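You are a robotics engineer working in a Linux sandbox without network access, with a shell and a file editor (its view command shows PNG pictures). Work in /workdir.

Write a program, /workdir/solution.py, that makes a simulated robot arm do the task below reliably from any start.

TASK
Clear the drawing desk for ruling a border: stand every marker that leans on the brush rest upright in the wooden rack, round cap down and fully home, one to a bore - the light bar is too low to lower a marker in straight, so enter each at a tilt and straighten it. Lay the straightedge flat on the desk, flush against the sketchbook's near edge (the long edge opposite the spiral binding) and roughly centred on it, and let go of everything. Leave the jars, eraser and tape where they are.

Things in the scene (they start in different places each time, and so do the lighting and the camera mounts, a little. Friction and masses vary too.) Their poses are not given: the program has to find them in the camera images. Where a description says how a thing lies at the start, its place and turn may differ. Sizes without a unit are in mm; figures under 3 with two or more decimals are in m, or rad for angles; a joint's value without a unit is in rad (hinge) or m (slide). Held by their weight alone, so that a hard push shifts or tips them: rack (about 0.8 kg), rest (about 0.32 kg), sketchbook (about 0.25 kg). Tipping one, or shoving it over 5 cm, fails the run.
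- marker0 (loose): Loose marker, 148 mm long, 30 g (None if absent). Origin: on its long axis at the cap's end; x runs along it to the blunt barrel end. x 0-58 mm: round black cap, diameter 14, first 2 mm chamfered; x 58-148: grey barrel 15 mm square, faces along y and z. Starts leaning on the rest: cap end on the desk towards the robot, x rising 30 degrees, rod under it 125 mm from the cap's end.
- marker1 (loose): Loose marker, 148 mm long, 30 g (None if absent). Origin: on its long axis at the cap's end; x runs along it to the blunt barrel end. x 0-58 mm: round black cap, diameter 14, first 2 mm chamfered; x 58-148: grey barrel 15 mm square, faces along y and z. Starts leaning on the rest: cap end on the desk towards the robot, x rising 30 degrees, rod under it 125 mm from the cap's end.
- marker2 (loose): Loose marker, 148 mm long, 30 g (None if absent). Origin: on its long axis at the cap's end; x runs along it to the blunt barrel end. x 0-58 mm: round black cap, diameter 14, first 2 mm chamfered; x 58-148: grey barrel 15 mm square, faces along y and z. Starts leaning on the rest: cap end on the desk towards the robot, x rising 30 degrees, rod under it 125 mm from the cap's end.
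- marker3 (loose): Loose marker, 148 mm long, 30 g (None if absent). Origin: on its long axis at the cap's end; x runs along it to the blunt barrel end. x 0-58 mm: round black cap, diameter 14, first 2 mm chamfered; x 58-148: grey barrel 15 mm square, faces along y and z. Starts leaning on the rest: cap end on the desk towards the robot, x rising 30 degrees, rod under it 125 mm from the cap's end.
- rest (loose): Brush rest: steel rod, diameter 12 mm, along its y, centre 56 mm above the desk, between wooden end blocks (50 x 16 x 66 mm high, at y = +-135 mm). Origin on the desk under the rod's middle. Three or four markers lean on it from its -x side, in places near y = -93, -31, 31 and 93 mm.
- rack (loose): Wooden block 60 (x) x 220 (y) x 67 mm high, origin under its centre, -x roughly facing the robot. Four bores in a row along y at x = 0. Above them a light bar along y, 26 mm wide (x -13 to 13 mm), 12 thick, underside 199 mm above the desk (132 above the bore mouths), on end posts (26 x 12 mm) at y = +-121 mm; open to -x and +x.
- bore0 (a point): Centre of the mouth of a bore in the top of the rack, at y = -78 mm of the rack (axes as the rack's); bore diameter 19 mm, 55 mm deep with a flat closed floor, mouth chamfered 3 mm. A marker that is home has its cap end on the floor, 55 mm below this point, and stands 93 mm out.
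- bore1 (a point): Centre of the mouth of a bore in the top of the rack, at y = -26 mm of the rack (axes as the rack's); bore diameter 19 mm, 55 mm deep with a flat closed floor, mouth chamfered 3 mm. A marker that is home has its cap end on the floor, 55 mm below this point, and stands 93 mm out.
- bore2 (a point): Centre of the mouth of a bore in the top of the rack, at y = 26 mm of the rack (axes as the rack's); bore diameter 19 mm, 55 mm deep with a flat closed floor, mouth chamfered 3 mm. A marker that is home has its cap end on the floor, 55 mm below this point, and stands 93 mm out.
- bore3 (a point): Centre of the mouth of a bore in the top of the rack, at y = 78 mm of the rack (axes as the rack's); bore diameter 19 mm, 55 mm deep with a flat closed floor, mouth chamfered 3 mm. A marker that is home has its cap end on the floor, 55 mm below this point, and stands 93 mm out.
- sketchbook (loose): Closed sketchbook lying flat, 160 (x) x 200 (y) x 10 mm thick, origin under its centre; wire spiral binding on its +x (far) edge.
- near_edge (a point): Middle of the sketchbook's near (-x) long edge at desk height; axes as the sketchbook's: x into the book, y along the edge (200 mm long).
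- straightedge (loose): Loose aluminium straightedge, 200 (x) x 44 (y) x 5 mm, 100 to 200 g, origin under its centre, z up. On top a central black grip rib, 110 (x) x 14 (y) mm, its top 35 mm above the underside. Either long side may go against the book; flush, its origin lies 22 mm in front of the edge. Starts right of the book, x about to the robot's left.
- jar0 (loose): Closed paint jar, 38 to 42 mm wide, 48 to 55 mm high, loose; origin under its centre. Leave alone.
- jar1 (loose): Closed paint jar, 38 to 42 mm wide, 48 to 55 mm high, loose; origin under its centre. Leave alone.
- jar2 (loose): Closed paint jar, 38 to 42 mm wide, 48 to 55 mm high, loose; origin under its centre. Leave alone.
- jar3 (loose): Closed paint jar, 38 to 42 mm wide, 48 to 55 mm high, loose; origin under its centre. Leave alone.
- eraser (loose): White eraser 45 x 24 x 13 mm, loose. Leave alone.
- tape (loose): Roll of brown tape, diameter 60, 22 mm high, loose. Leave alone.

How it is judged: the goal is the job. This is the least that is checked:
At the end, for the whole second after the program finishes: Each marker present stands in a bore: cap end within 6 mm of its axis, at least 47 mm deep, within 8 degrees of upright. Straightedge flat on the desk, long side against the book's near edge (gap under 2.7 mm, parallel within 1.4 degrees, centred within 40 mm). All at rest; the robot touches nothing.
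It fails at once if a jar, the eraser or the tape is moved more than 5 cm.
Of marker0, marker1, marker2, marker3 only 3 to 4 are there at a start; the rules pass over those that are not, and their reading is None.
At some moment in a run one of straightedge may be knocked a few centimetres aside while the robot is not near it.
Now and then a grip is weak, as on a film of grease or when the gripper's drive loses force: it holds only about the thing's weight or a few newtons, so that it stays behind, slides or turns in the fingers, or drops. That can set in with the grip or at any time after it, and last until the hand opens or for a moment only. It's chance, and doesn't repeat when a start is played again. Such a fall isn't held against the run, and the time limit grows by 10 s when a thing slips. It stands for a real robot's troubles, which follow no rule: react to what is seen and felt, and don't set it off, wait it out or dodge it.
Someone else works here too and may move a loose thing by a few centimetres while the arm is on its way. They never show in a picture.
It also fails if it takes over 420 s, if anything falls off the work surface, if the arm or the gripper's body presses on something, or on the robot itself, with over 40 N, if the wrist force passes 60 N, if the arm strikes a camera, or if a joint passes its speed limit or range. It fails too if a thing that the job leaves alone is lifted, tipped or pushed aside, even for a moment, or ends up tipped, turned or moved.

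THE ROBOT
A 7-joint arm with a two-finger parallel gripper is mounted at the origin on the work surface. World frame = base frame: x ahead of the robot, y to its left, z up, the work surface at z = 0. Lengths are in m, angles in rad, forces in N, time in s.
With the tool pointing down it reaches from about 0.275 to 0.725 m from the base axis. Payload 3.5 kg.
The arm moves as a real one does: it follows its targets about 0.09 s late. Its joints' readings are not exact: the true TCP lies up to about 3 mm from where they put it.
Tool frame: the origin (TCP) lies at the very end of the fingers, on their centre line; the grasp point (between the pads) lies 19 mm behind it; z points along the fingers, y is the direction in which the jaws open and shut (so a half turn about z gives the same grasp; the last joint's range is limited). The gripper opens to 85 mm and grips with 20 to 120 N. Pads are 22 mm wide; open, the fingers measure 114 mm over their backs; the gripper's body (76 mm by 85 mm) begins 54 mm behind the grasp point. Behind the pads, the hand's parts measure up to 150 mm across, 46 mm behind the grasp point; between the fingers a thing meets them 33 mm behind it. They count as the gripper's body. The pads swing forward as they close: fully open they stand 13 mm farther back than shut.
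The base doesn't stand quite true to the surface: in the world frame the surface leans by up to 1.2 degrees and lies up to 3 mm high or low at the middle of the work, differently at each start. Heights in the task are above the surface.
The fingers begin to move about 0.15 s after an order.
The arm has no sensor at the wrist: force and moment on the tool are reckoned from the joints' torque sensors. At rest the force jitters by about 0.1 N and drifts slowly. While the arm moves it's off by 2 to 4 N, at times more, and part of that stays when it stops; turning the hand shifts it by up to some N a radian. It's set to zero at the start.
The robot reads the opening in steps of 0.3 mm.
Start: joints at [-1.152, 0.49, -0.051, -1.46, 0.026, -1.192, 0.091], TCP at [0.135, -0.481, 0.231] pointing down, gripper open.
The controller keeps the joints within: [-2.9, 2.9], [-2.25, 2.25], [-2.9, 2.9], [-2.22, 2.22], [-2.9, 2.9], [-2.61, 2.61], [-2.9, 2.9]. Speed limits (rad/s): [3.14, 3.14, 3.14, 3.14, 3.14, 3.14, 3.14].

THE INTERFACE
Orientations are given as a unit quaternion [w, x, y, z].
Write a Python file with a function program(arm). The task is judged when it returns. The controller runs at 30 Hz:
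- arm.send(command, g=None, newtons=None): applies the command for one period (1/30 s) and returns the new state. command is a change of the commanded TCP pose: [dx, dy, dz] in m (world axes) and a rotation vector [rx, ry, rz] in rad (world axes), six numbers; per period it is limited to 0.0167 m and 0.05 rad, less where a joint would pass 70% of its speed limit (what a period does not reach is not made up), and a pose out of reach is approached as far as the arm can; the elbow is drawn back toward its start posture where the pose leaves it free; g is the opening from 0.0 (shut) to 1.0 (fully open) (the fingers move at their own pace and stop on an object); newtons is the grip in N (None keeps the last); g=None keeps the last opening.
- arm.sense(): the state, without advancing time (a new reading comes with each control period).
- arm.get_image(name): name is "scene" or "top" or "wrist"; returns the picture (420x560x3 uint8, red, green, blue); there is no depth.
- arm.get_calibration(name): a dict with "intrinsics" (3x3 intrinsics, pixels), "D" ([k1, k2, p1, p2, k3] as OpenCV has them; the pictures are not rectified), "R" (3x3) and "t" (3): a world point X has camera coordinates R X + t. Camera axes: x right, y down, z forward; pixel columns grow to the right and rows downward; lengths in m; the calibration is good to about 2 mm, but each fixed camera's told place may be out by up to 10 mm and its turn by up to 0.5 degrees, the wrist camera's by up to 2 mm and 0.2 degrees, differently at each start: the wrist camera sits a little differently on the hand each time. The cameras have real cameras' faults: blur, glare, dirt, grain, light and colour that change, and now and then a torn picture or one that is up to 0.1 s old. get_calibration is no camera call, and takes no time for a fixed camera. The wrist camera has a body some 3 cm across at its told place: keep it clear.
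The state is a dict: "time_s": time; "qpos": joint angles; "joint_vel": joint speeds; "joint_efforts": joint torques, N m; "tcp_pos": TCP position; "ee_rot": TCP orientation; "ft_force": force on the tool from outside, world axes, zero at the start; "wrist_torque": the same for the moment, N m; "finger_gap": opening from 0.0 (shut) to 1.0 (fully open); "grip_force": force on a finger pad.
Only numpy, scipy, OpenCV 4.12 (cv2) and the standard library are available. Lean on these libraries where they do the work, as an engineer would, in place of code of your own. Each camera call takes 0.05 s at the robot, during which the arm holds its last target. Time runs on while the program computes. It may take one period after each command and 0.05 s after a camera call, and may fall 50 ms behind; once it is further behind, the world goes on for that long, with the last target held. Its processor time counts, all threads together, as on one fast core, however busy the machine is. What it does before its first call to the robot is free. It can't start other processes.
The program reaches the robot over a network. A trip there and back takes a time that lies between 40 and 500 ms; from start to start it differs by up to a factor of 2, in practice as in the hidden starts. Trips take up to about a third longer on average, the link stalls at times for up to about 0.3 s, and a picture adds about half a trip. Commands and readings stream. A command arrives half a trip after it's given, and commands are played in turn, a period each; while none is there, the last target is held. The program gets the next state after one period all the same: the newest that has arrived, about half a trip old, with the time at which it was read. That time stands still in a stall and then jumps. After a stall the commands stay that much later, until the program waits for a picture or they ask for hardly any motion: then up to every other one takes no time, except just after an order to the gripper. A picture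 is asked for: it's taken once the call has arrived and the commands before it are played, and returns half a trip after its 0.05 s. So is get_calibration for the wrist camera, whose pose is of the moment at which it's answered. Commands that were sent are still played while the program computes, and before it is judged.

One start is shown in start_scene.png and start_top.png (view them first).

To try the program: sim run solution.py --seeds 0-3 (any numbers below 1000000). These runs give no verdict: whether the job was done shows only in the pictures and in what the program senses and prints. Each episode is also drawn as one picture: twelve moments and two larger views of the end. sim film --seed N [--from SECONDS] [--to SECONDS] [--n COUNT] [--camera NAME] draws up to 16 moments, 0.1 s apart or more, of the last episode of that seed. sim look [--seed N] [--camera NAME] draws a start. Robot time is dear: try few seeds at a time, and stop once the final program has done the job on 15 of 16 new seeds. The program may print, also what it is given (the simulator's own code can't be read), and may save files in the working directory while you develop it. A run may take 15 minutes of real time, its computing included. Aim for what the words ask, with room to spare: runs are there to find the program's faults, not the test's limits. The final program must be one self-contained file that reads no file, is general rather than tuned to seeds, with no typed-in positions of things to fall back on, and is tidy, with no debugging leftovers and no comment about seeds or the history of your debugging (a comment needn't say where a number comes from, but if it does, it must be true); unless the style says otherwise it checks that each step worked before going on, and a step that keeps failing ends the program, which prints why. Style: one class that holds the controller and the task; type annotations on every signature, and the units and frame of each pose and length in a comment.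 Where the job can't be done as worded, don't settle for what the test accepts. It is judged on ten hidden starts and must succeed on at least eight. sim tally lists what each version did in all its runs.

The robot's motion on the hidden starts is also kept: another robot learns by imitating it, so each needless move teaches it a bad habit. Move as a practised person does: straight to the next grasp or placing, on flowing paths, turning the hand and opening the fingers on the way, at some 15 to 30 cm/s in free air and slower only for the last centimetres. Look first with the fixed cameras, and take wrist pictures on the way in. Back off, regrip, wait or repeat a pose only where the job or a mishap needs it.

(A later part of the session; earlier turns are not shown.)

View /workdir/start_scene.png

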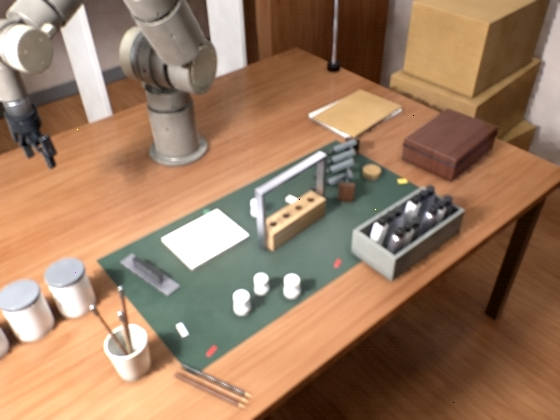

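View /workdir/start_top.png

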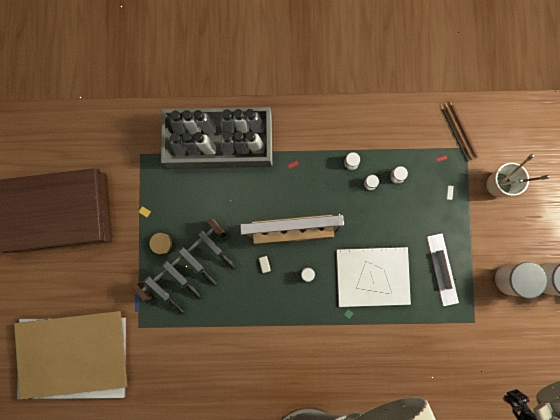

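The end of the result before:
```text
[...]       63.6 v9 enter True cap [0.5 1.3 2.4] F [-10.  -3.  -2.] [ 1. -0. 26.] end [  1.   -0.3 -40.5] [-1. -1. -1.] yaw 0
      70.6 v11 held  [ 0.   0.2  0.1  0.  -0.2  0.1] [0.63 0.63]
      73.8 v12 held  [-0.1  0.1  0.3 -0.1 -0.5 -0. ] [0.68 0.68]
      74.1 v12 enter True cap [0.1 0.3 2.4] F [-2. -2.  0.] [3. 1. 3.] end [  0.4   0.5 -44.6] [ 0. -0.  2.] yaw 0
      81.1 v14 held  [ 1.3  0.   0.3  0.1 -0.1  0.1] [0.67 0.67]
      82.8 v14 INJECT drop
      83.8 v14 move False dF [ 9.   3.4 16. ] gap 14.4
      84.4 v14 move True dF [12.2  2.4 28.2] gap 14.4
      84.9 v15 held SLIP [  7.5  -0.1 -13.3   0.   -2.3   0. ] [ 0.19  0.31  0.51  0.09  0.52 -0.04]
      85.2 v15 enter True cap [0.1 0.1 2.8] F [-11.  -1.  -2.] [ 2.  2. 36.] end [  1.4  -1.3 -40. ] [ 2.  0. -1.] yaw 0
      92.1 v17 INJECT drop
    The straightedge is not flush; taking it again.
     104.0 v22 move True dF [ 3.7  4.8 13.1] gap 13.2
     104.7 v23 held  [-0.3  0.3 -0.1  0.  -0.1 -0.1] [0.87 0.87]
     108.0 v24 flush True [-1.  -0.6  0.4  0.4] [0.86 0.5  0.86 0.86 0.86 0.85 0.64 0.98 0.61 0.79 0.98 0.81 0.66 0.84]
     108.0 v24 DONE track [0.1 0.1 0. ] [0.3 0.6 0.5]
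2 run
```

```bash
cd /workdir && python3 -m pyflakes solution.py 2>&1 | head; awk 'length>120{print NR": "length}' solution.py; python3 - <<'E'
import ast,re
s=open('solution.py').read();t=ast.parse(s)
for n in ast.walk(t):
    if isinstance(n,ast.FunctionDef):
        if n.returns is None or any(a.annotation is None and a.arg!='self' for a in n.args.args):print('annot',n.name)
        if len(re.findall(r'\b'+n.name+r'\b',s))<2:print('unused',n.name)
for n in t.body:
    if isinstance(n,ast.Assign):
        for x in ast.walk(n.targets[0]):
            if isinstance(x,ast.Name) and len(re.findall(r'\b'+x.id+r'\b',s))<2:print('unused',x.id)
E
sed -n '/^# -* the task/,/def picks/p' solution.py
```

```bash
cd /workdir && sed -n '/def picks/,$p' solution.py; sim tally | tail -4
```

```text
857: 123
888: 125
892: 121
unused program
unused __init__
# ---------------------------------------------------------------- the task

BORES = [shift(0, y * MM, 67 * MM) for y in (-78, -26, 26, 78)]  # mouths in the rack's frame, right to left
BORE_DEPTH = 55 * MM
SLIDES_HOME = 26 * MM  # from this depth on, a marker that is let go cannot wedge and slides to the floor
# Way into a bore: depth of the cap's end (mm), tilt towards the robot (degrees), speed (m/s). The arm
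# settles on the first slow leg, before the cap reaches the mouth. The barrel's end stays in front of
# the light bar until it is low enough to swing in under it.
ENTRY = [(-22, 13, FAST), (-2, 12.5, 0.04), (6, 12, SLOW), (15, 11, SLOW), (20, 8.5, SLOW), (25, 4.5, SLOW),
         (32, 1, SLOW), (52, 0, SLOW)]
LOOKOUT_HEIGHTS = 0.02, 0.038  # m, of the cap above the mouths while the rack is looked at: as a rule, at most
# The hand's yaw (degrees, rack's frame) on entering and when home, in order of preference. Coming
# from the left gives the elbow room where the rack is close to the base.
ENTRY_YAWS = [(0, 0), (-12, -6), (-22, -6), (-22, -16), (-32, -10), (-32, -20), (-42, -14), (-42, -28), (12, 6)]
GRIP_ALONG = 80 * MM  # from the cap's end: on the barrel, at about the centre of mass
GRIP_DEPTH = 12 * MM  # how far the fingertips reach past the marker's axis
LEAN = shift(-69.3 * MM, 0, 5.1 * MM) @ turn("y", -30 * DEG)  # a leaning marker, from the desk under its grip
LEANING = placed(MARKER, LEAN)
LEAN_PLACE = -45.7 * MM  # x of that point of the desk in the rest's frame
SLOTS = np.array([-93, -31, 31, 93]) * MM  # y of the markers' places in the rest's frame
RULE_GRIP = shift(z=16 * MM) @ DOWN  # the hand in the straightedge's frame
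FLUSH = shift(x=-102 * MM) @ turn("z", np.pi / 2)  # the straightedge in the book's frame when flush
SIDESTEPS = np.array([0, -12, 12, -22, 22, -32, 32]) * MM  # off the edge's middle, if a thing is in the way there
STANDOFF = 3.5 * MM  # its distance from the book while it is lowered
NUDGE = 1.5 * MM  # how far it is slid on past touching the book, to close any gap
SET_DOWN = 2 * MM  # height above the desk at which it is let go, since the arm is too stiff to press it down
FULL_GAP, OPEN_GAP, RELEASE_GAP, HOLD_GAP = 85 * MM, 32 * MM, 24 * MM, 15 * MM  # finger openings
GRIP_FORCE = 20.0  # light, so that a thing slides in the fingers before anything is overloaded
ROOM, CLEAR = 0.03, 4 * MM  # a plan's margin is 1 with this much room in the joints (rad) and around the hand
ATTEMPTS = 5


def marker_grip(angle: float, along: float = GRIP_ALONG) -> Pose:
    """The hand in a marker's frame, `along` (m) it, with the fingers at `angle` (rad) to the way to the cap."""
    return shift(x=along) @ turn("y", np.pi / 2 - angle) @ DOWN @ shift(z=GRIP_DEPTH)


def in_bore(depth: float, tilt: float, yaw: float) -> Pose:
    """A marker in a bore's frame, the part of it that is inside centred (m, rad)."""
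    middle = min(depth, depth / 2 + MM)
    return shift(z=-middle) @ turn("y", -tilt) @ turn("z", yaw) @ turn("y", -np.pi / 2) @ shift(x=middle - depth)


def approach(goal: Pose) -> list[Leg]:
    """Legs along the fingers onto the hand pose `goal` (world)."""
    return [(goal @ shift(z=-0.05), FAST), (goal @ shift(z=-0.012), MEDIUM), (goal, SLOW)]


def lift(start: Pose, height: float) -> list[Leg]:
    """Legs straight up by `height` (m) from the hand pose `start` (world)."""
    return [(shift(z=0.012) @ start, MEDIUM), (shift(z=height) @ start, FAST)]


def off_rack(home: Pose) -> list[Leg]:
    """Legs that draw the open hand, from the pose `home` (world), off a marker in the rack. The hand
    dips as it goes, since backing straight out would fold the elbow beyond its limit."""
    return [(home @ shift(z=-0.03) @ turn("y", -7 * DEG), MEDIUM),
            (home @ shift(0.015, 0, -0.095) @ turn("y", -25 * DEG), FAST)]


def first_good(plans: Iterable[Plan]) -> Plan:
    """The first plan with a margin of 1, or else the one with the largest margin."""
    best = SimpleNamespace(margin=-np.inf)
    for plan in plans:
        if plan.margin >= 1:
            return plan
        best = max(best, plan, key=lambda p: p.margin)
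    return best


def clearance(path: Array, gap: float, things: Sequence[Thing], load: Boxes = NO_BOXES) -> float:
    """Least distance (m) along a path between things and the hand, which is open by `gap` (m)
    and carries `load` (tool frame)."""
    hand = join([hand_boxes(gap), load])
    corners = box_points(hand)
    low, high = corners.min(axis=0) - 0.02, corners.max(axis=0) + 0.02
    boxes = join(boxes_of(shape, pose) for shape, pose in things)
    points = np.concatenate([apply(pose, shape.points[::3]) for shape, pose in things])
    least = 1.0
    for pose in [path[0], *path[::-4]]:
        local = apply(inv(pose), points)
        near = ((local > low) & (local < high)).all(axis=1)
        least = min(least, distance(hand, local[near]), distance(boxes, apply(pose, corners)))
    return least


class DeskClearer:
    """Drives the arm and does the task. A step that keeps failing raises RuntimeError."""

    def __init__(self, arm: Any) -> None:
        self.arm = arm
        self.lens: dict = arm.get_calibration("wrist")
        self.state: dict = arm.sense()
        self.target: Pose = kinematics(START_JOINTS)[0]  # the commanded hand pose, world
        self.camera: Pose = inv(self.hand()) @ camera_pose(self.lens)  # the wrist camera, tool frame
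        self.departure: list[Leg] = []  # the way off what the hand is at; the next travel begins with it
        self.trail: list[Pose] = []  # hand poses (world) of the last move
        self.desk_matrix: Array = np.zeros((3, 3))  # normal equations of the desk's plane,
        self.desk_vector: Array = np.zeros(3)  # z = a x + b y + c (m, world)
        self.note_desk(shift(x=0.5), 4 * MM, 1 * DEG)
        self.top_error: Pose | None = None  # takes places seen from the top to where the wrist camera sees them
        self.rack: Pose = np.eye(4)  # as last seen, world
        self.rest: Pose = np.eye(4)  # as last seen, world
        self.book: Pose = np.eye(4)  # as last seen, world
        self.rule: Pose = np.eye(4)  # the straightedge as last seen, world
        self.clutter: list[Thing] = []  # the jars, the eraser and the tape, world
        self.count: int = 3  # markers known to be present
        self.waiting: list[Pose] = []  # markers on the rest, world, right to left
        self.standing: dict[int, Pose] = {}  # markers that are home, by bore, in the rack's frame
        self.lost_at: list[Array] = []  # places (m, world) where markers left the hand, latest first

    # ------------------------------------------------------------ controller

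    def hand(self) -> Pose:
        """The measured hand pose, world."""
        pose = shift(*self.state["tcp_pos"])
        pose[:3, :3] = Rotation.from_quat(self.state["ee_rot"], scalar_first=True).as_matrix()
        return pose

    def gap(self) -> float:
        """The measured opening, m."""
        return self.state["finger_gap"] * FULL_GAP

    def empty(self) -> bool:
        """Whether the closed fingers have nothing between them."""
        return self.gap() < 9 * MM

    def firm(self) -> bool:
        """Whether the pads press with about the force that was asked for."""
        return self.state["grip_force"] > 0.6 * GRIP_FORCE

    def step(self, pose: Pose, gap: float | None = None) -> None:
        """Command a hand pose (world), and perhaps an opening (m), for one period."""
        self.state = self.arm.send(motion(self.target, pose), None if gap is None else gap / FULL_GAP,
                                   None if gap is None else GRIP_FORCE)
        self.target = pose

    def hold(self, limit: float, done: Callable[[], bool] = lambda: False) -> None:
        """Hold still for `limit` s or until `done`."""
        for _ in range(round(limit / PERIOD)):
            if done():
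                return
            self.step(self.target)

    def move(self, legs: Sequence[Leg], gap: float | None = None, gap_at: float = 0.0,
             abort: Callable[[], bool] = lambda: False, force_limit: float = 20.0) -> bool:
        """Run along the legs, ordering an opening (m) `gap_at` s into the move (negative: before its end).
        Stops and returns False at an unexpected force (N) or when told to `abort`."""
        path = trajectory(self.target, legs)
        haste = rehearse(self.state["qpos"], path).speed / JOINT_SPEED
        if haste > 1:
            path = trajectory(self.target, legs, 1 / min(haste, 2))
        order = min(round(gap_at / PERIOD), len(path) - 1) % len(path)
        forces = [self.state["ft_force"]] * 3
        self.trail = [self.target]
        for k, pose in enumerate(path):
            self.step(pose, gap if k == order else None)
            self.trail.append(pose)
            forces.append(self.state["ft_force"])
            force, usual = np.mean(forces[-3:], axis=0), np.median(forces[-45:], axis=0)
            if np.linalg.norm(force - usual) > force_limit and np.linalg.norm(force) > np.linalg.norm(usual):
                return False
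            if abort():
                stride = to_twist(inv(self.trail[-2]) @ pose)
                for share in (0.75, 0.5, 0.25):
                    self.step(self.target @ from_twist(share * stride))
                return False
        return True

    def settle(self) -> None:
        """Wait until the readings show the arm at rest at its target, so that they tell what its last move did."""
        self.hold(1.0, lambda: np.linalg.norm((self.hand() - self.target)[:3, 3]) < 2.5 * MM)
        self.hold(0.25, self.empty)

    def way_back(self) -> list[Leg]:
        """Legs that retrace the last move."""
        return [(pose, MEDIUM) for pose in self.trail[-2:0:-4] + self.trail[:1]]

    def travel(self, goal: Pose, gap: float = OPEN_GAP) -> None:
        """Take the empty hand to `goal` (world), opening it to `gap` (m) on the way."""
        start = self.departure[-1][0] if self.departure else self.target
        legs, self.departure = self.departure + self.route(start, goal, self.obstacles()).legs, []
        if not self.move(legs, gap, 0.9):
            self.move(self.way_back()[:4])
            raise RuntimeError("the hand ran into something in free air")

    def grasp(self, legs: Sequence[Leg]) -> bool:
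        """Move onto a thing and close the fingers as the hand arrives. If it is not held then,
        open again and leave the way back as the departure."""
        if self.move(legs, gap=0.0, gap_at=-0.15, force_limit=12):
            self.hold(1.5, lambda: self.firm() or self.empty())
            if not self.empty() and self.gap() < HOLD_GAP + 3 * MM:
                return True
        self.departure = self.way_back()
        self.release(OPEN_GAP)
        return False

    def carry(self, legs: Sequence[Leg]) -> bool:
        """Carry off what has just been grasped; False if it is lost on the way. If the grip is
        felt to give before the thing is well off its support, take hold of it again first."""
        start = self.target
        if self.move(legs, abort=lambda: self.empty() or not self.firm() and self.target[2, 3] < start[2, 3] + 0.012):
            return True
        self.settle()
        if not self.empty() and self.target[2, 3] < start[2, 3] + 0.03:
            print("The grip has gone weak; taking hold again.")
            self.move([(start, SLOW)], force_limit=8)
            self.release(RELEASE_GAP)
            self.hold(1.0, lambda: self.gap() > RELEASE_GAP - 2 * MM)
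            self.step(start, 0.0)
            self.hold(1.5, lambda: self.firm() or self.empty())
            if self.move(legs, abort=self.empty):
                return True
        if not self.empty():
            raise RuntimeError("what the hand carries ran into something")
        return False

    def release(self, gap: float) -> None:
        """Open to `gap` (m) and give the fingers time to come off the thing."""
        self.step(self.target, gap)
        self.hold(0.2)

    # ------------------------------------------------------------ looking

    def top_view(self) -> View:
        calibration = self.arm.get_calibration("top")
        return make_view(self.arm.get_image("top"), calibration, camera_pose(calibration), NO_BOXES)

    def wrist_view(self, touching: bool = False) -> View:
        """A wrist picture with the arm at rest, in free air or `touching` something."""
        self.hold(0.07 if touching else 0.2)
        image = self.arm.get_image("wrist")
        self.state = self.arm.sense()
        hand = self.hand()
        if not touching:  # a free arm rests within 2 mm of its target unless commands were cut short
            error = to_twist(inv(self.target) @ hand)
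            self.target = self.target @ from_twist(error * (1.0 if np.linalg.norm(error[:3]) > 4 * MM else 0.1))
        frames, halves = hand_boxes(self.gap())
        return make_view(image, self.lens, hand @ self.camera, (hand @ frames[3:], halves[3:] + MM))

    def note_desk(self, pose: Pose, height_error: float = 1.5 * MM, tilt_error: float = 0.6 * DEG) -> None:
        """Add the pose (world) of a thing that stands on the desk to the estimate of its plane."""
        rows = np.array([[pose[0, 3], pose[1, 3], 1], [1, 0, 0], [0, 1, 0]])
        weighted = rows.T / np.array([height_error, tilt_error, tilt_error]) ** 2
        self.desk_matrix += weighted @ rows
        self.desk_vector += weighted @ [pose[2, 3], -pose[0, 2], -pose[1, 2]]

    def on_desk(self, pose: Pose) -> Pose:
        """The pose (world) flat on the desk with the same place and heading."""
        a, b, c = np.linalg.solve(self.desk_matrix, self.desk_vector)
        x, y = pose[:2, 3]
        return shift(x, y, a * x + b * y + c) @ turn("x", b) @ turn("y", -a) @ turn("z", heading(pose))

    def levelled(self, pose: Pose) -> Pose:
        """The pose (world) parallel to the desk with the same origin and heading."""
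        flat = self.on_desk(pose)
        flat[2, 3] = pose[2, 3]
        return flat

    def survey(self) -> None:
        """Find the things in the top camera's picture."""
        for _ in range(ATTEMPTS):
            view = self.top_view()
            rack, book = seen_from_top(view, RACK_TOP, 24 * DEG, 2)[0], seen_from_top(view, BOOK, 20 * DEG, 1)[0]
            rests = [(match, self.leaning_markers(view, match.pose))
                     for match in seen_from_top(view, REST_TOP, 48 * DEG, 2) if match.quality > 0.22]
            rests = [(rest, markers) for rest, markers in rests if len(markers) > 1]
            if rack.quality > 0.45 and book.quality > 0.35 and rests:
                rest, self.waiting = max(rests, key=lambda r: r[0].quality + 0.2 * len(r[1]))
                self.rack, self.rest, self.book = rack.pose, rest.pose, book.pose
                self.rule = seen_from_top(view, RULE_TOP, 44 * DEG, 2, book.pose[1, 3] - 0.08)[0].pose
                self.map_clutter(view)
                return
        raise RuntimeError("the rack, the sketchbook or the rest with its markers is not in the top picture")

    def map_clutter(self, view: View) -> None:
        """Find the things that are to be left alone in the top picture, beside what is known already."""
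        for shape, swing, keep, count in ((JAR, 0, 4, 4), (ERASER, 88 * DEG, 2, 2), (TAPE, 0, 1, 1)):
            known = [(RACK, self.rack), (BOOK, self.book), (RULE, self.rule), *self.clutter]
            boxes = join(boxes_of(*thing) for thing in known)
            self.clutter += [(shape, match.pose) for match in seen_from_top(view, shape, swing, keep)
                             if match.quality > 0.55 and distance(boxes, match.pose[None, :3, 3]) > 0.012][:count]

    @staticmethod
    def leaning_markers(view: View, rest: Pose) -> list[Pose]:
        """The markers (world) that lean on the rest (world), right to left."""
        poses = [rest @ shift(x=LEAN_PLACE) @ turn("z", a * DEG) for a in (-6, -3, 0, 3, 6)]
        matches = []
        for slot in SLOTS:
            offsets = np.outer(slot + np.arange(-32, 33) * MM, rest[:3, 1])
            matches += [refine(view, LEANING, pose, FIXED_HEIGHT, reaches=(4, 2, 2))
                        for pose in search(view, LEANING, poses, offsets, 4 * MM, 1)]
        matches = distinct((m for m in matches if m.share > 0.5), 25 * MM)
        markers = [m.pose @ LEAN for m in matches if m.quality > max(0.25, 0.55 * matches[0].quality)]
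        return sorted(markers, key=lambda pose: (inv(rest) @ pose)[1, 3])

    def see_rest(self, view: View) -> bool:
        """Update the rest and the markers on it from a wrist picture that shows all of it."""
        rough = locate(view, REST_TOP, self.on_desk(self.rest), 65 * MM, 12 * DEG, FIXED_HEIGHT)
        rest = locate(view, REST, rough.pose, 9 * MM, 2.5 * DEG, ON_DESK)
        if rest.quality < 0.25:
            return False
        if rest.share > 0.85:
            self.note_desk(rest.pose)
        base = self.levelled(rest.pose) if rest.share > 0.85 else self.on_desk(rest.pose)
        if self.top_error is None:
            self.top_error = shift(*np.clip(base[:2, 3] - self.rest[:2, 3], -0.02, 0.02))
            self.rack, self.book, self.rule = (self.on_desk(self.top_error @ pose)
                                               for pose in (self.rack, self.book, self.rule))
            self.clutter = [(shape, self.on_desk(self.top_error @ pose)) for shape, pose in self.clutter]
        self.rest, self.waiting = base, self.leaning_markers(view, base)
        self.count = min(len(BORES), max(self.count, len(self.standing) + len(self.waiting)))
        return True

    def see_rack(self, view: View, held: Boxes = NO_BOXES) -> bool:
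        """Update the rack from a wrist picture, looking past what is `held` (world)."""
        screen = join([held] + [boxes_of(MARKER, self.rack @ pose) for pose in self.standing.values()])
        rack = locate(view, RACK, self.on_desk(self.rack), 65 * MM, 12 * DEG, ON_DESK, screen)
        if rack.quality < 0.45:
            return False
        self.note_desk(rack.pose, 5 * MM, DEG)
        self.rack = rack.pose
        return True

    def see_held(self, view: View, shape: Shape, grip: Pose, screen: Boxes = NO_BOXES) -> Match:
        """Find the held thing, which was taken with the hand at `grip` in its frame. Returns that pose
        as it is seen, the quality of the fit and whether the thing has slipped far between the pads."""
        pads = shift(z=-GRIP_DEPTH)
        pivot, held = self.hand() @ pads, placed(shape, inv(grip @ pads))
        offsets = np.mgrid[-4:5, -3:4, -1:2].reshape(3, -1).T * MM @ pivot[:3, :3].T
        match = best_of(refine(view, held, pivot, (1, 2, 0.5, 0.2, 0.4, 0.2), screen, (5, 3, 2, 2), start)
                        for start in [pivot] + search(view, held, [pivot], offsets, MM, 1, screen))
        slipped = False
        if match.quality < 0.5:
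            poses = [pivot @ turn("y", a * DEG) for a in range(-45, 46, 3)]
            offsets = np.mgrid[-40:41:2, -2:3:2, -22:23:2].reshape(3, -1).T * MM @ pivot[:3, :3].T
            other = best_of(refine(view, held, pose, (4, 2, 4, 0.2, 4, 0.2), screen, (8, 6, 4, 3, 2))
                            for pose in search(view, held, poses, offsets, 2 * MM, 4, screen, 6 * MM))
            if other.quality > max(match.quality + 0.1, 0.35):
                moved = to_twist(inv(pivot) @ other.pose)
                slipped = np.linalg.norm(moved[:3]) > 10 * MM or abs(moved[4]) > 7 * DEG
                match = other if slipped else refine(view, held, pivot, (2, 2, 1, 0.2, 1, 0.2), screen, (3, 2), other.pose)
        pose = grip @ pads @ inv(match.pose) @ self.hand()
        return SimpleNamespace(pose=pose, quality=match.quality, slipped=slipped)

    def see_in_bore(self, view: View, bore: int) -> Pose | None:
        """The pose (bore's frame) of a marker that is in a bore, home or not."""
        mouth = self.rack @ BORES[bore]
        leans = [(0, 0)] + [(tilt, way) for tilt in (3, 5.5, 11) for way in range(0, 360, 30)]
        poses = [mouth @ turn("z", way * DEG) @ in_bore(0, tilt * DEG, (spin - way) * DEG)
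                 for tilt, way in leans for spin in range(-45, 45, 15)]
        offsets = np.mgrid[-2:3:2, -2:3:2, -56:-8:2].reshape(3, -1).T * MM
        screen = join(boxes_of(shape, pose) for shape, pose in self.obstacles())
        match = best_of(refine(view, MARKER, pose, (3, 1, 1, 8, 2, 2), screen)
                        for pose in search(view, MARKER, poses, offsets, 3 * MM, 4, screen, 5 * MM))
        return inv(mouth) @ match.pose if match.quality > 0.36 else None

    def see_stray(self, view: View, near: Array) -> Pose | None:
        """The pose (world) of a marker that lies about near a place (m, world), flat or propped up."""
        known = self.obstacles() + [(BOOK, self.book), (RULE, self.rule)]
        blank_out(view, known)
        screen, supports = (join(boxes_of(*thing) for thing in things) for things in (self.obstacles(), known))
        desk, best = self.on_desk(shift(*near)), SimpleNamespace(pose=None, quality=0.33)
        lies = [(0, 0, 0), (30, 0, 0), (30, 45, 0), (-30, 0, 0), (0, 0, 10), (0, 0, 67), (12, 0, 0), (-12, 0, 0),
                (42, 0, 0), (-42, 0, 0)]
        for pitch, roll, floor in lies:  # degrees, degrees, mm above the desk
            height = floor * MM + 7.4 * MM * np.cos(pitch * DEG) + 74 * MM * abs(np.sin(pitch * DEG))
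            lie = shift(z=height) @ turn("y", -pitch * DEG) @ turn("x", roll * DEG) @ shift(x=-74 * MM)
            shape, spread = placed(MARKER, lie), (10, 10, 2, 8, 6, 5) if pitch else (10, 10, 0.5, 0.3, 0.5, 5)
            poses = [desk @ turn("z", a * DEG) for a in range(0, 360, 5)]
            candidates = search(view, shape, poses, grid(0.22, 4 * MM) @ desk[:3, :3].T, 6 * MM, 120, apart=9 * MM)
            for pose in [pose for pose in candidates if has_marker_colours(view, pose @ lie)][:6]:
                match = refine(view, shape, search_near(view, shape, pose, screen, 9 * MM, swing=4 * DEG)[0], spread, screen)
                match.pose = match.pose @ lie
                axis = apply(match.pose, np.outer(np.linspace(0.004, 0.144, 15), (1, 0, 0)))
                borne = pitch == floor == 0 or distance(supports, axis if pitch else axis[7:8]) < 13 * MM
                if match.share > 0.5 and borne and distance(supports, axis) > 0 and has_marker_colours(view, match.pose):
                    best = best_of([best, match])
            if best.quality > 0.5:
                break
        return best.pose

    # ------------------------------------------------------------ planning

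    def obstacles(self, without: Pose | None = None) -> list[Thing]:
        """What the hand must keep clear of, apart from the marker `without`."""
        markers = self.waiting + [self.rack @ pose for pose in self.standing.values()]
        return [(RACK, self.rack), (REST, self.rest), *self.clutter,
                *((MARKER, pose) for pose in markers if pose is not without)]

    def before_rack(self, pose: Pose) -> Pose:
        """A hand pose (world), drawn back as far as it needs to be to clear the rack's light bar."""
        x, y = (inv(self.rack) @ pose)[:2, 3]
        return shift(*self.rack[:3, 0] * min(0.0, -0.12 - x)) @ pose if abs(y) < 0.19 else pose

    def route(self, start: Pose, goal: Pose, things: Sequence[Thing], load: Boxes = NO_BOXES) -> Plan:
        """A way through free air between two hand poses (world): straight, or round the rack's front."""
        out, back = (shift(*self.rack[:3, 0] * min(0.0, -0.12 - (inv(self.rack) @ pose)[0, 3])) @ pose
                     for pose in (start, goal))
        raised = [shift(z=max(0.0, 0.2 - pose[2, 3])) @ pose for pose in (out, back)]
        ways = ([(pose, FAST) for pose in vias + [goal]] for vias in ([], [out], [back], [out, back], raised))
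        gap = HOLD_GAP if len(load[0]) else OPEN_GAP
        return first_good(SimpleNamespace(legs=legs, margin=clearance(trajectory(start, legs), gap, things, load)
                                          / (2.5 * CLEAR) - 0.1 * (len(legs) - 1)) for legs in ways)

    def free_bore(self) -> int:
        return min(set(range(len(BORES))) - set(self.standing))

    def rack_lookout(self, grip: Pose, yaw: float, height: float) -> Pose:
        """The hand pose (world) that holds a marker just before the next bore, its cap `height` (m) above
        the mouth. The wrist camera sees both from there, and the light bar is still well clear."""
        return self.rack @ BORES[self.free_bore()] @ shift(-0.062, 0, height) @ in_bore(0, -5 * DEG, yaw) @ grip

    def entries(self, start: Pose, joints: Array, grip: Pose, things: Sequence[Thing], look: bool) -> Iterator[Plan]:
        """Ways to put the held marker into the next bore from the hand pose `start` (world)."""
        mouth = self.rack @ BORES[self.free_bore()]
        for yaws in np.array(ENTRY_YAWS) * DEG:
            legs = [(mouth @ in_bore(depth * MM, tilt * DEG, np.interp(depth, (15, 53), yaws)) @ grip, speed)
                    for depth, tilt, speed in ENTRY]
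            lookout, out = self.rack_lookout(grip, yaws[0], LOOKOUT_HEIGHTS[0]), off_rack(legs[-1][0])
            margin = rehearse(joints, trajectory(start, [(lookout, FAST)] * look + legs + out)).room / ROOM
            if margin > -0.5:
                margin = min(margin, clearance(trajectory(legs[0][0], legs[1:]), HOLD_GAP, things) / CLEAR,
                             clearance(trajectory(legs[-1][0], out), RELEASE_GAP, things) / CLEAR)
            yield SimpleNamespace(margin=margin, legs=legs, yaw=yaws[0])

    def picks(self, marker: Pose, grips: Iterable[Pose], for_rack: bool) -> Iterator[Plan]:
```

```text
    def picks(self, marker: Pose, grips: Iterable[Pose], for_rack: bool) -> Iterator[Plan]:
        """Ways to take a marker (world) with the hand at one of `grips` in its frame, or as much short of
        that as the desk demands; if `for_rack`, so that it can be put home."""
        things, fingers = self.obstacles(marker), box_points(hand_boxes(HOLD_GAP))
        marker = marker @ turn("x", -np.arctan2(marker[2, 1], marker[2, 2]))  # the pads will square it up
        for grip in grips:
            lowest = apply(inv(self.on_desk(marker)) @ marker @ grip, fingers)[:, 2].min()
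            short = max(0.0, 2.5 * MM - lowest) / max(-(marker @ grip)[2, 2], 0.1)
            grip = grip @ shift(z=-short)
            goal = marker @ grip
            if short > GRIP_DEPTH + 3 * MM or clearance(goal[None], OPEN_GAP, things) < -CLEAR / 2:
                continue
            legs, up = approach(goal), lift(goal, max(0.03, 0.135 - goal[2, 3]))
            up[-1] = self.before_rack(up[-1][0]), FAST
            if self.target[2, 3] > 0.17:  # turn the hand before it gets down among the things
                above = shift(z=max(0.0, 0.15 - legs[0][0][2, 3])) @ legs[0][0]
                legs = self.route(self.target, self.before_rack(above), things).legs + legs
            path = trajectory(self.target, legs + up)
            rehearsal = rehearse(self.state["qpos"], path)
            plan = SimpleNamespace(margin=min(rehearsal.room / ROOM, clearance(path, OPEN_GAP, things) / CLEAR),
                                   grip=grip, legs=legs, lift=up, yaw=None)
            if for_rack and plan.margin > -0.5:
                entry = first_good(self.entries(path[-1], rehearsal.joints, grip, things, True))
                plan.margin, plan.yaw = min(plan.margin, entry.margin), entry.yaw
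            yield plan

    def layings(self, grip: Pose) -> Iterator[Plan]:
        """Ways to lay the held marker on a free patch of the desk, handy for a new grip."""
        things = self.obstacles() + [(BOOK, self.book), (RULE, self.rule)]
        boxes = join(boxes_of(shape, pose) for shape, pose in things)
        spots = [p for p in grid(0.5, 0.03) if p[0] > 0.3 and np.linalg.norm(p) > 0.36]
        spots.sort(key=lambda p: 0.1 * np.linalg.norm(p - self.target[:3, 3]) - min(distance(boxes, p[None]), 0.115))
        flipped = grip[0, 0] < 0  # the wrist camera is on the cap's side
        slant = np.arcsin(-grip[0, 2])  # of the fingers towards the cap, from square to the marker
        pitch = np.clip(slant if flipped else -slant, -35 * DEG, 20 * DEG)  # lays the marker about level
        load = boxes_of(MARKER, inv(grip))
        points = box_points(join([load, hand_boxes(HOLD_GAP)]))
        for spot, yaw in itertools.product(spots[:6], (90, -90) if flipped else (0, 45, -45)):
            goal = shift(*spot) @ turn("z", np.arctan2(spot[1], spot[0]) + yaw * DEG) @ turn("y", -pitch) @ DOWN
            goal[2, 3] += 3 * MM - apply(inv(self.on_desk(goal)) @ goal, points)[:, 2].min()
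            above = shift(z=max(0.05, 0.16 - goal[2, 3])) @ goal
            legs = self.route(self.target, above, things, load).legs + [(shift(z=0.02) @ goal, FAST), (goal, SLOW)]
            path = trajectory(self.target, legs)
            yield SimpleNamespace(legs=legs, margin=min(rehearse(self.state["qpos"], path).room / ROOM,
                                                        clearance(path[10:], OPEN_GAP, things, load) / (3 * CLEAR)))

    # ------------------------------------------------------------ markers

    def look_at_rest(self) -> None:
        """Go to where the wrist camera sees the whole rest, and see what leans on it."""
        self.travel(self.rest @ shift(-0.06, -0.025, 0.165) @ DOWN)
        if not any(self.see_rest(self.wrist_view()) for _ in range(3)):
            raise RuntimeError("the brush rest is not where it was")

    def next_leaning(self) -> Pose | None:
        """Go close above the next marker on the rest; returns its pose (world) if it is still there."""
        base = self.waiting[0] @ inv(LEAN)
        self.travel(base @ shift(-0.005, 0, 0.102) @ DOWN)
        for _ in range(2):
            match = locate(self.wrist_view(), LEANING, base, 9 * MM, 5 * DEG, FIXED_HEIGHT)
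            if match.quality > 0.38:
                self.waiting[0] = match.pose @ LEAN
                return self.waiting[0]
        self.look_at_rest()
        if self.waiting and np.linalg.norm((self.waiting[0] - base @ LEAN)[:3, 3]) < 6 * MM:
            self.lost_at.insert(0, self.waiting.pop(0)[:3, 3])  # it lies there askew
        return None

    def next_stray(self) -> Pose | None:
        """Search from above for a marker that is neither home nor known to be on the rest."""
        places = self.lost_at[:1] + [self.rest[:3, 3], apply(self.rack, (-0.08, 0, 0))] + self.lost_at[1:2]
        for place in places:
            bearing = np.arctan2(place[1], place[0])
            reach = np.clip(np.hypot(*place[:2]) - 0.06, 0.36, 0.62)
            start = self.departure[-1][0] if self.departure else self.target
            self.departure.append((shift(z=max(0.0, 0.17 - start[2, 3])) @ start, FAST))
            self.travel(turn("z", bearing) @ shift(reach, 0, 0.25) @ turn("y", -10 * DEG) @ DOWN, FULL_GAP)
            view = self.wrist_view()
            if outline(view, RACK, self.rack, NO_BOXES).share > 0.5:
                self.see_rack(view)
            marker = self.see_stray(view, apply(turn("z", bearing), (reach + 0.05, 0, 0)))
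            if marker is not None:
                self.step(self.target, OPEN_GAP)
                return marker
        if self.lost_at or self.count == 3:
            raise RuntimeError("a marker is missing and cannot be found on the desk")
        self.count -= 1  # the top picture showed one too many
        return None

    def lose_marker(self) -> None:
        """Note where the marker left the hand."""
        print("A marker has slipped out of the fingers.")
        self.lost_at.insert(0, self.hand()[:3, 3])

    def set_down(self, grip: Pose) -> None:
        """Lay down a marker that is held (hand in its frame) in a way that does not suit the rack."""
        print("Laying a marker down for a new grip.")
        plan = first_good(self.layings(grip))
        if plan.margin <= 0:
            raise RuntimeError("there is no room to lay a marker down")
        self.move(plan.legs, abort=self.empty, force_limit=12)
        self.release(OPEN_GAP)
        self.lost_at.insert(0, self.hand()[:3, 3])
        self.departure = [(self.target @ shift(z=-0.04), MEDIUM)]

    def take_marker(self, marker: Pose) -> Pose | None:
        """Take a marker (world) to the rack's lookout; returns the hand's pose in its frame."""
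        plan = first_good(self.picks(marker, (marker_grip(angle * DEG) for angle in (60, 54, 66, 48, 72, 78)), True))
        if plan.margin <= -0.5:  # any grip will do to move it to a free patch
            grips = (marker_grip(angle * DEG, along * MM) @ turn("z", half_turn) for along, angle, half_turn
                     in itertools.product((80, 45, 115, 20, 135), (75, 90, 60, 105, 45, 120, 30), (0, np.pi)))
            plan = first_good(self.picks(marker, grips, False))
        if plan.margin <= -0.5:
            raise RuntimeError("a marker lies where the hand cannot get at it")
        onward = [] if plan.yaw is None else first_good(
            self.route(plan.lift[-1][0], self.rack_lookout(plan.grip, plan.yaw, height), self.obstacles(marker),
                       boxes_of(MARKER, inv(plan.grip))) for height in LOOKOUT_HEIGHTS).legs
        if not self.grasp(plan.legs):
            return None
        others = [pose for pose in self.waiting if pose is not marker]
        if not self.carry(plan.lift + onward):
            self.lose_marker()
            if np.linalg.norm((self.lost_at[0] - plan.legs[-1][0][:3, 3])[:2]) > 0.015:  # else it has stayed put
                self.waiting = others
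            return None
        self.waiting = others
        if plan.yaw is None:
            self.set_down(plan.grip)
            return None
        return plan.grip

    def depth_in_bore(self, grip: Pose) -> float:
        """How deep (m) a marker held with the hand at `grip` in its frame is in the next bore; 0 if beside it."""
        marker = inv(self.rack @ BORES[self.free_bore()]) @ self.hand() @ inv(grip)
        at_mouth = apply(marker, (-marker[2, 3] / marker[2, 0], 0, 0))
        return -marker[2, 3] if np.linalg.norm(at_mouth) < 12 * MM and marker[2, 0] > np.cos(14 * DEG) else 0.0

    def note_home(self) -> None:
        self.standing[self.free_bore()] = BORES[self.free_bore()] @ in_bore(BORE_DEPTH, 0, 0)

    def look_at_rack(self, grip: Pose) -> Match:
        """From the rack's lookout, see the rack and how the marker is held (see `see_held`)."""
        for _ in range(ATTEMPTS):
            view = self.wrist_view()
            held = self.see_held(view, MARKER, grip)
            rack_seen = self.see_rack(view, boxes_of(MARKER, self.hand() @ inv(held.pose)))
            if self.empty() or held.slipped or rack_seen and held.quality > 0.3:
                return held
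        if not rack_seen:
            raise RuntimeError("the rack cannot be seen")
        return SimpleNamespace(pose=grip, quality=0.0, slipped=True)

    def enter(self, plan: Plan, grip: Pose) -> bool:
        """Take the held marker (hand in its frame) into the next bore and let go of it. If it
        does not go in, return to the lookout with it and give False."""
        arrived = self.move(plan.legs, abort=self.empty, force_limit=10)
        if not arrived:  # the commands run ahead of the arm: return to where it felt the trouble
            self.move([(shift(z=2 * MM) @ self.hand(), MEDIUM)], force_limit=60)
        held = self.see_held(self.wrist_view(touching=True), MARKER, grip, boxes_of(RACK, self.rack))
        depth = self.depth_in_bore(held.pose)
        if self.empty():
            self.lose_marker()
            self.check_bore()
        elif depth > SLIDES_HOME:
            self.release(RELEASE_GAP)
            self.departure = off_rack(self.target)
            if held.quality > 0.3 and depth > SLIDES_HOME + 12 * MM:
                self.note_home()
            else:
                self.lost_at.insert(0, self.hand()[:3, 3])
                self.check_bore()
        else:
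            print("A marker has not gone into its bore; backing out.")
            top = plan.legs[0][0]
            sunk = (top @ inv(grip) - top @ inv(held.pose))[2, 3] if held.quality > 0.3 else 0.03
            rise = shift(z=0.014 + max(0.0, sunk))  # so that the cap is well out of the bore before it goes sideways
            legs = [(pose, MEDIUM) for pose, _ in plan.legs[::-1] if pose[2, 3] > self.target[2, 3]]
            lookout = self.rack_lookout(grip, plan.yaw, LOOKOUT_HEIGHTS[0])
            self.move(legs + [(rise @ top, SLOW), (rise @ lookout, MEDIUM)], force_limit=25)
            return False
        return True

    def insert_marker(self, grip: Pose) -> None:
        """From the rack's lookout, put the held marker (hand in its frame) home. One that has slipped
        between the pads is not known well enough for that, and is laid down to be taken again."""
        for tries in range(3):
            held = self.look_at_rack(grip)
            if self.empty():
                self.lose_marker()
                return
            if held.slipped or tries == 2:
                break
            plan = first_good(self.entries(self.target, self.state["qpos"], held.pose, self.obstacles(), False))
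            if plan.margin <= -1:
                break
            if self.enter(plan, held.pose):
                if tries == 0 and held.quality > 0.42:  # it was on the centre line, which shows the camera's error
                    self.camera = shift(y=-0.6 * inv(held.pose)[1, 3]) @ self.camera
                return
        self.set_down(held.pose)

    def check_bore(self) -> None:
        """See whether a marker that has left the hand is home in the next bore, and press it home if it sticks."""
        for _ in range(ATTEMPTS):
            self.release(RELEASE_GAP)
            self.departure = self.departure or off_rack(self.target)[:1]
            self.travel(self.rack @ BORES[self.free_bore()] @ shift(-0.12, 0, 0.11) @ turn("y", -32 * DEG) @ DOWN)
            view = self.wrist_view()
            self.see_rack(view)
            marker = self.see_in_bore(view, self.free_bore())
            if marker is None:
                return
            if -marker[2, 3] > SLIDES_HOME + 12 * MM:
                self.note_home()
                return
            spin = np.arctan2(marker[0, 1], marker[1, 1])
            marker, grip = marker @ turn("x", spin), marker_grip(54 * DEG)
            mouth = self.rack @ BORES[self.free_bore()]
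            if self.grasp(approach(mouth @ marker @ grip)):
                stages = [stage for stage in ENTRY[:-1] if stage[0] * MM > -marker[2, 3]] + [(42, 0, SLOW)]
                self.move([(mouth @ in_bore(depth * MM, tilt * DEG, 0) @ grip, speed) for depth, tilt, speed in stages],
                          force_limit=10)
        raise RuntimeError("a marker is stuck in the mouth of its bore")

    def shelve_markers(self) -> None:
        """Put every marker home."""
        self.count = max(self.count, len(self.waiting))
        self.look_at_rest()
        while len(self.standing) < self.count:
            home = len(self.standing)
            for _ in range(ATTEMPTS + 2):
                marker = self.next_stray() if home + len(self.waiting) < self.count else self.next_leaning()
                grip = None if marker is None else self.take_marker(marker)
                if grip is not None:
                    self.insert_marker(grip)
                if len(self.standing) > home:
                    break
            else:
                raise RuntimeError("a marker could not be put home")

    # ------------------------------------------------------------ straightedge

    def see_rule(self, view: View) -> bool:
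        """Update the straightedge from a wrist picture; it may lie partly on the book."""
        match = locate(view, RULE, self.on_desk(self.rule), 70 * MM, 30 * DEG, (10, 10, 5, 2, 1, 5))
        if match.quality < 0.4:
            return False
        flat = (inv(self.on_desk(match.pose)) @ match.pose)[2, 2] > np.cos(2.5 * DEG)
        self.rule = self.levelled(match.pose) if flat else match.pose
        return True

    def see_book(self, view: View, rule: Pose) -> bool:
        """Update the book from a wrist picture, looking past the straightedge at `rule` (world)."""
        match = locate(view, BOOK, self.on_desk(self.book), 70 * MM, 15 * DEG, ON_DESK, boxes_of(RULE, rule))
        if match.quality < 0.4:
            return False
        self.book = self.levelled(match.pose)
        return True

    def find_rule(self, anywhere: bool) -> None:
        """Go above the straightedge, which may have been moved a little or, if `anywhere`, far."""
        view = self.top_view()
        if anywhere:
            matches = seen_from_top(view, RULE_TOP, 88 * DEG, 2, self.rack[1, 3] - 0.12)[:3]
        else:
            matches = [locate(view, RULE_TOP, inv(self.top_error) @ self.rule, 70 * MM, 30 * DEG, FIXED_HEIGHT)]
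        for place in [self.top_error @ match.pose for match in matches if match.quality > 0.3] + [self.rule]:
            self.rule = self.on_desk(place)
            self.travel(self.rule @ shift(-0.012, 0, 0.085) @ DOWN)
            if any(self.see_rule(self.wrist_view()) for _ in range(2)):
                return
        if anywhere:
            raise RuntimeError("the straightedge cannot be found")
        self.find_rule_afresh()

    def find_rule_afresh(self) -> None:
        """Take the arm out of the top camera's way and search the whole desk for the straightedge."""
        self.travel(shift(*apply(self.rack, (-0.16, 0.08, 0.17))) @ DOWN)
        self.find_rule(True)

    def berths(self) -> Iterator[Plan]:
        """Places for the straightedge (book's frame) along the book's edge, the middle one first."""
        lowered = join([boxes_of(RULE, inv(RULE_GRIP)), hand_boxes(OPEN_GAP)])
        points = np.concatenate([apply(pose, shape.points) for shape, pose in self.obstacles()])
        for along in SIDESTEPS:
            place = shift(y=along) @ FLUSH
            hand = self.book @ shift(x=-STANDOFF) @ place @ RULE_GRIP
            yield SimpleNamespace(place=place, margin=distance(lowered, apply(inv(hand), points)) / (2.5 * CLEAR))

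    def carries(self, start: Pose) -> Iterator[Plan]:
        """Ways to take the straightedge from the hand pose `start` (world) to just before the book:
        low, or else over the jars. `drop_from` is the height (m) from which it then goes straight down."""
        berth = first_good(self.berths()).place
        places = sorted((berth, berth @ turn("z", np.pi)), key=lambda place: -(self.book @ place)[:3, 0] @ start[:3, 0])
        load = boxes_of(RULE, inv(RULE_GRIP))
        for place, (height, drop_from) in itertools.product(places, ((0.045, 0.034), (0.09, 0.088))):
            lookout, above = (self.book @ shift(x, 0, z) @ place @ RULE_GRIP
                              for x, z in ((-0.03, height), (-STANDOFF, drop_from)))
            legs = lift(start, max(0.0, lookout[2, 3] - start[2, 3])) + [(lookout, FAST)]
            path = trajectory(start, legs + [(above, FAST)])
            margin = min(rehearse(self.state["qpos"], path).room / ROOM,
                         clearance(path[12:], HOLD_GAP, self.obstacles(), load) / (4 * CLEAR))
            yield SimpleNamespace(margin=margin, legs=legs, place=place, drop_from=drop_from)

    def place_rule(self, plan: Plan) -> None:
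        """Set the held straightedge down at the book's edge, sliding it the last bit up to the book."""
        planned = self.book
        for _ in range(ATTEMPTS):
            view = self.wrist_view()
            if self.empty():
                return
            held = self.see_held(view, RULE, RULE_GRIP)
            if held.quality > 0.3 and self.see_book(view, self.hand() @ inv(held.pose)):
                if np.linalg.norm((self.book - planned)[:2, 3]) > 15 * MM:  # the book has been moved
                    plan = first_good(self.carries(self.target))
                floor = SET_DOWN + max(0.0, self.on_desk(self.book)[2, 3] - self.book[2, 3]) + 3 * MM * held.slipped
                stages = [(-STANDOFF, plan.drop_from, MEDIUM), (-STANDOFF, floor + 0.012, MEDIUM),
                          (-STANDOFF, floor + MM, SLOW), (NUDGE, floor, 0.02)]  # x and z (m, book's frame), speed
                self.move([(self.book @ shift(x, 0, z) @ plan.place @ held.pose, speed) for x, z, speed in stages],
                          abort=self.empty, force_limit=12)
                return
        raise RuntimeError("the sketchbook or the held straightedge cannot be seen")

    def is_flush(self) -> bool:
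        """Whether the straightedge, as last seen, lies on the desk against the middle of the book's edge."""
        seen = inv(self.book) @ self.rule
        gaps = FLUSH[0, 3] - apply(seen, [(-0.1, 0, 0), (0.1, 0, 0)])[:, 0]
        flat = seen[2, 3] < 3.5 * MM and seen[2, 2] > np.cos(2.5 * DEG)
        return flat and -5 * MM < gaps.min() and gaps.max() < 2 * MM and abs(seen[1, 3]) < 37 * MM

    def lay_rule(self) -> None:
        """Lay the straightedge flush against the book's near edge and let go of it."""
        self.find_rule(False)
        self.note_desk(self.rule, 0.5 * MM)
        for _ in range(ATTEMPTS):
            goal = self.rule @ RULE_GRIP
            plan = first_good(self.carries(goal))
            if self.grasp(approach(goal)):
                if self.carry(plan.legs):
                    self.place_rule(plan)
                self.rule = self.hand() @ inv(RULE_GRIP)
                self.release(OPEN_GAP)
                self.departure = [(shift(z=0.025) @ self.target, MEDIUM)]
            self.travel(self.on_desk(self.rule) @ shift(-0.012, 0, 0.1) @ DOWN)
            for _ in range(2):
                view = self.wrist_view()
                found = self.see_rule(view)
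                if found and self.see_book(view, self.rule) and self.is_flush():
                    return
            print("The straightedge is not flush; taking it again.")
            if not found:
                self.find_rule_afresh()
        raise RuntimeError("the straightedge could not be laid flush")

    def run(self) -> None:
        self.survey()
        self.shelve_markers()
        self.lay_rule()


def program(arm: Any) -> None:
    try:
        DeskClearer(arm).run()
    except RuntimeError as error:
        print(f"Stopped: {error}.")
version 14, dev/run.py: 3 runs, on seeds 14-16; peak wrist force 6 N, highest fall 76 mm, largest shift of a thing to be left alone 0 mm
version 15, dev/run.py: 3 runs, on seeds 14-16; peak wrist force 42 N, highest fall 76 mm, largest shift of a thing to be left alone 8 mm
version 16, dev/run.py: 2 runs, on seeds 16-17; peak wrist force 35 N, highest fall 63 mm, largest shift of a thing to be left alone 0 mm
The program as it stands hasn't run.
```

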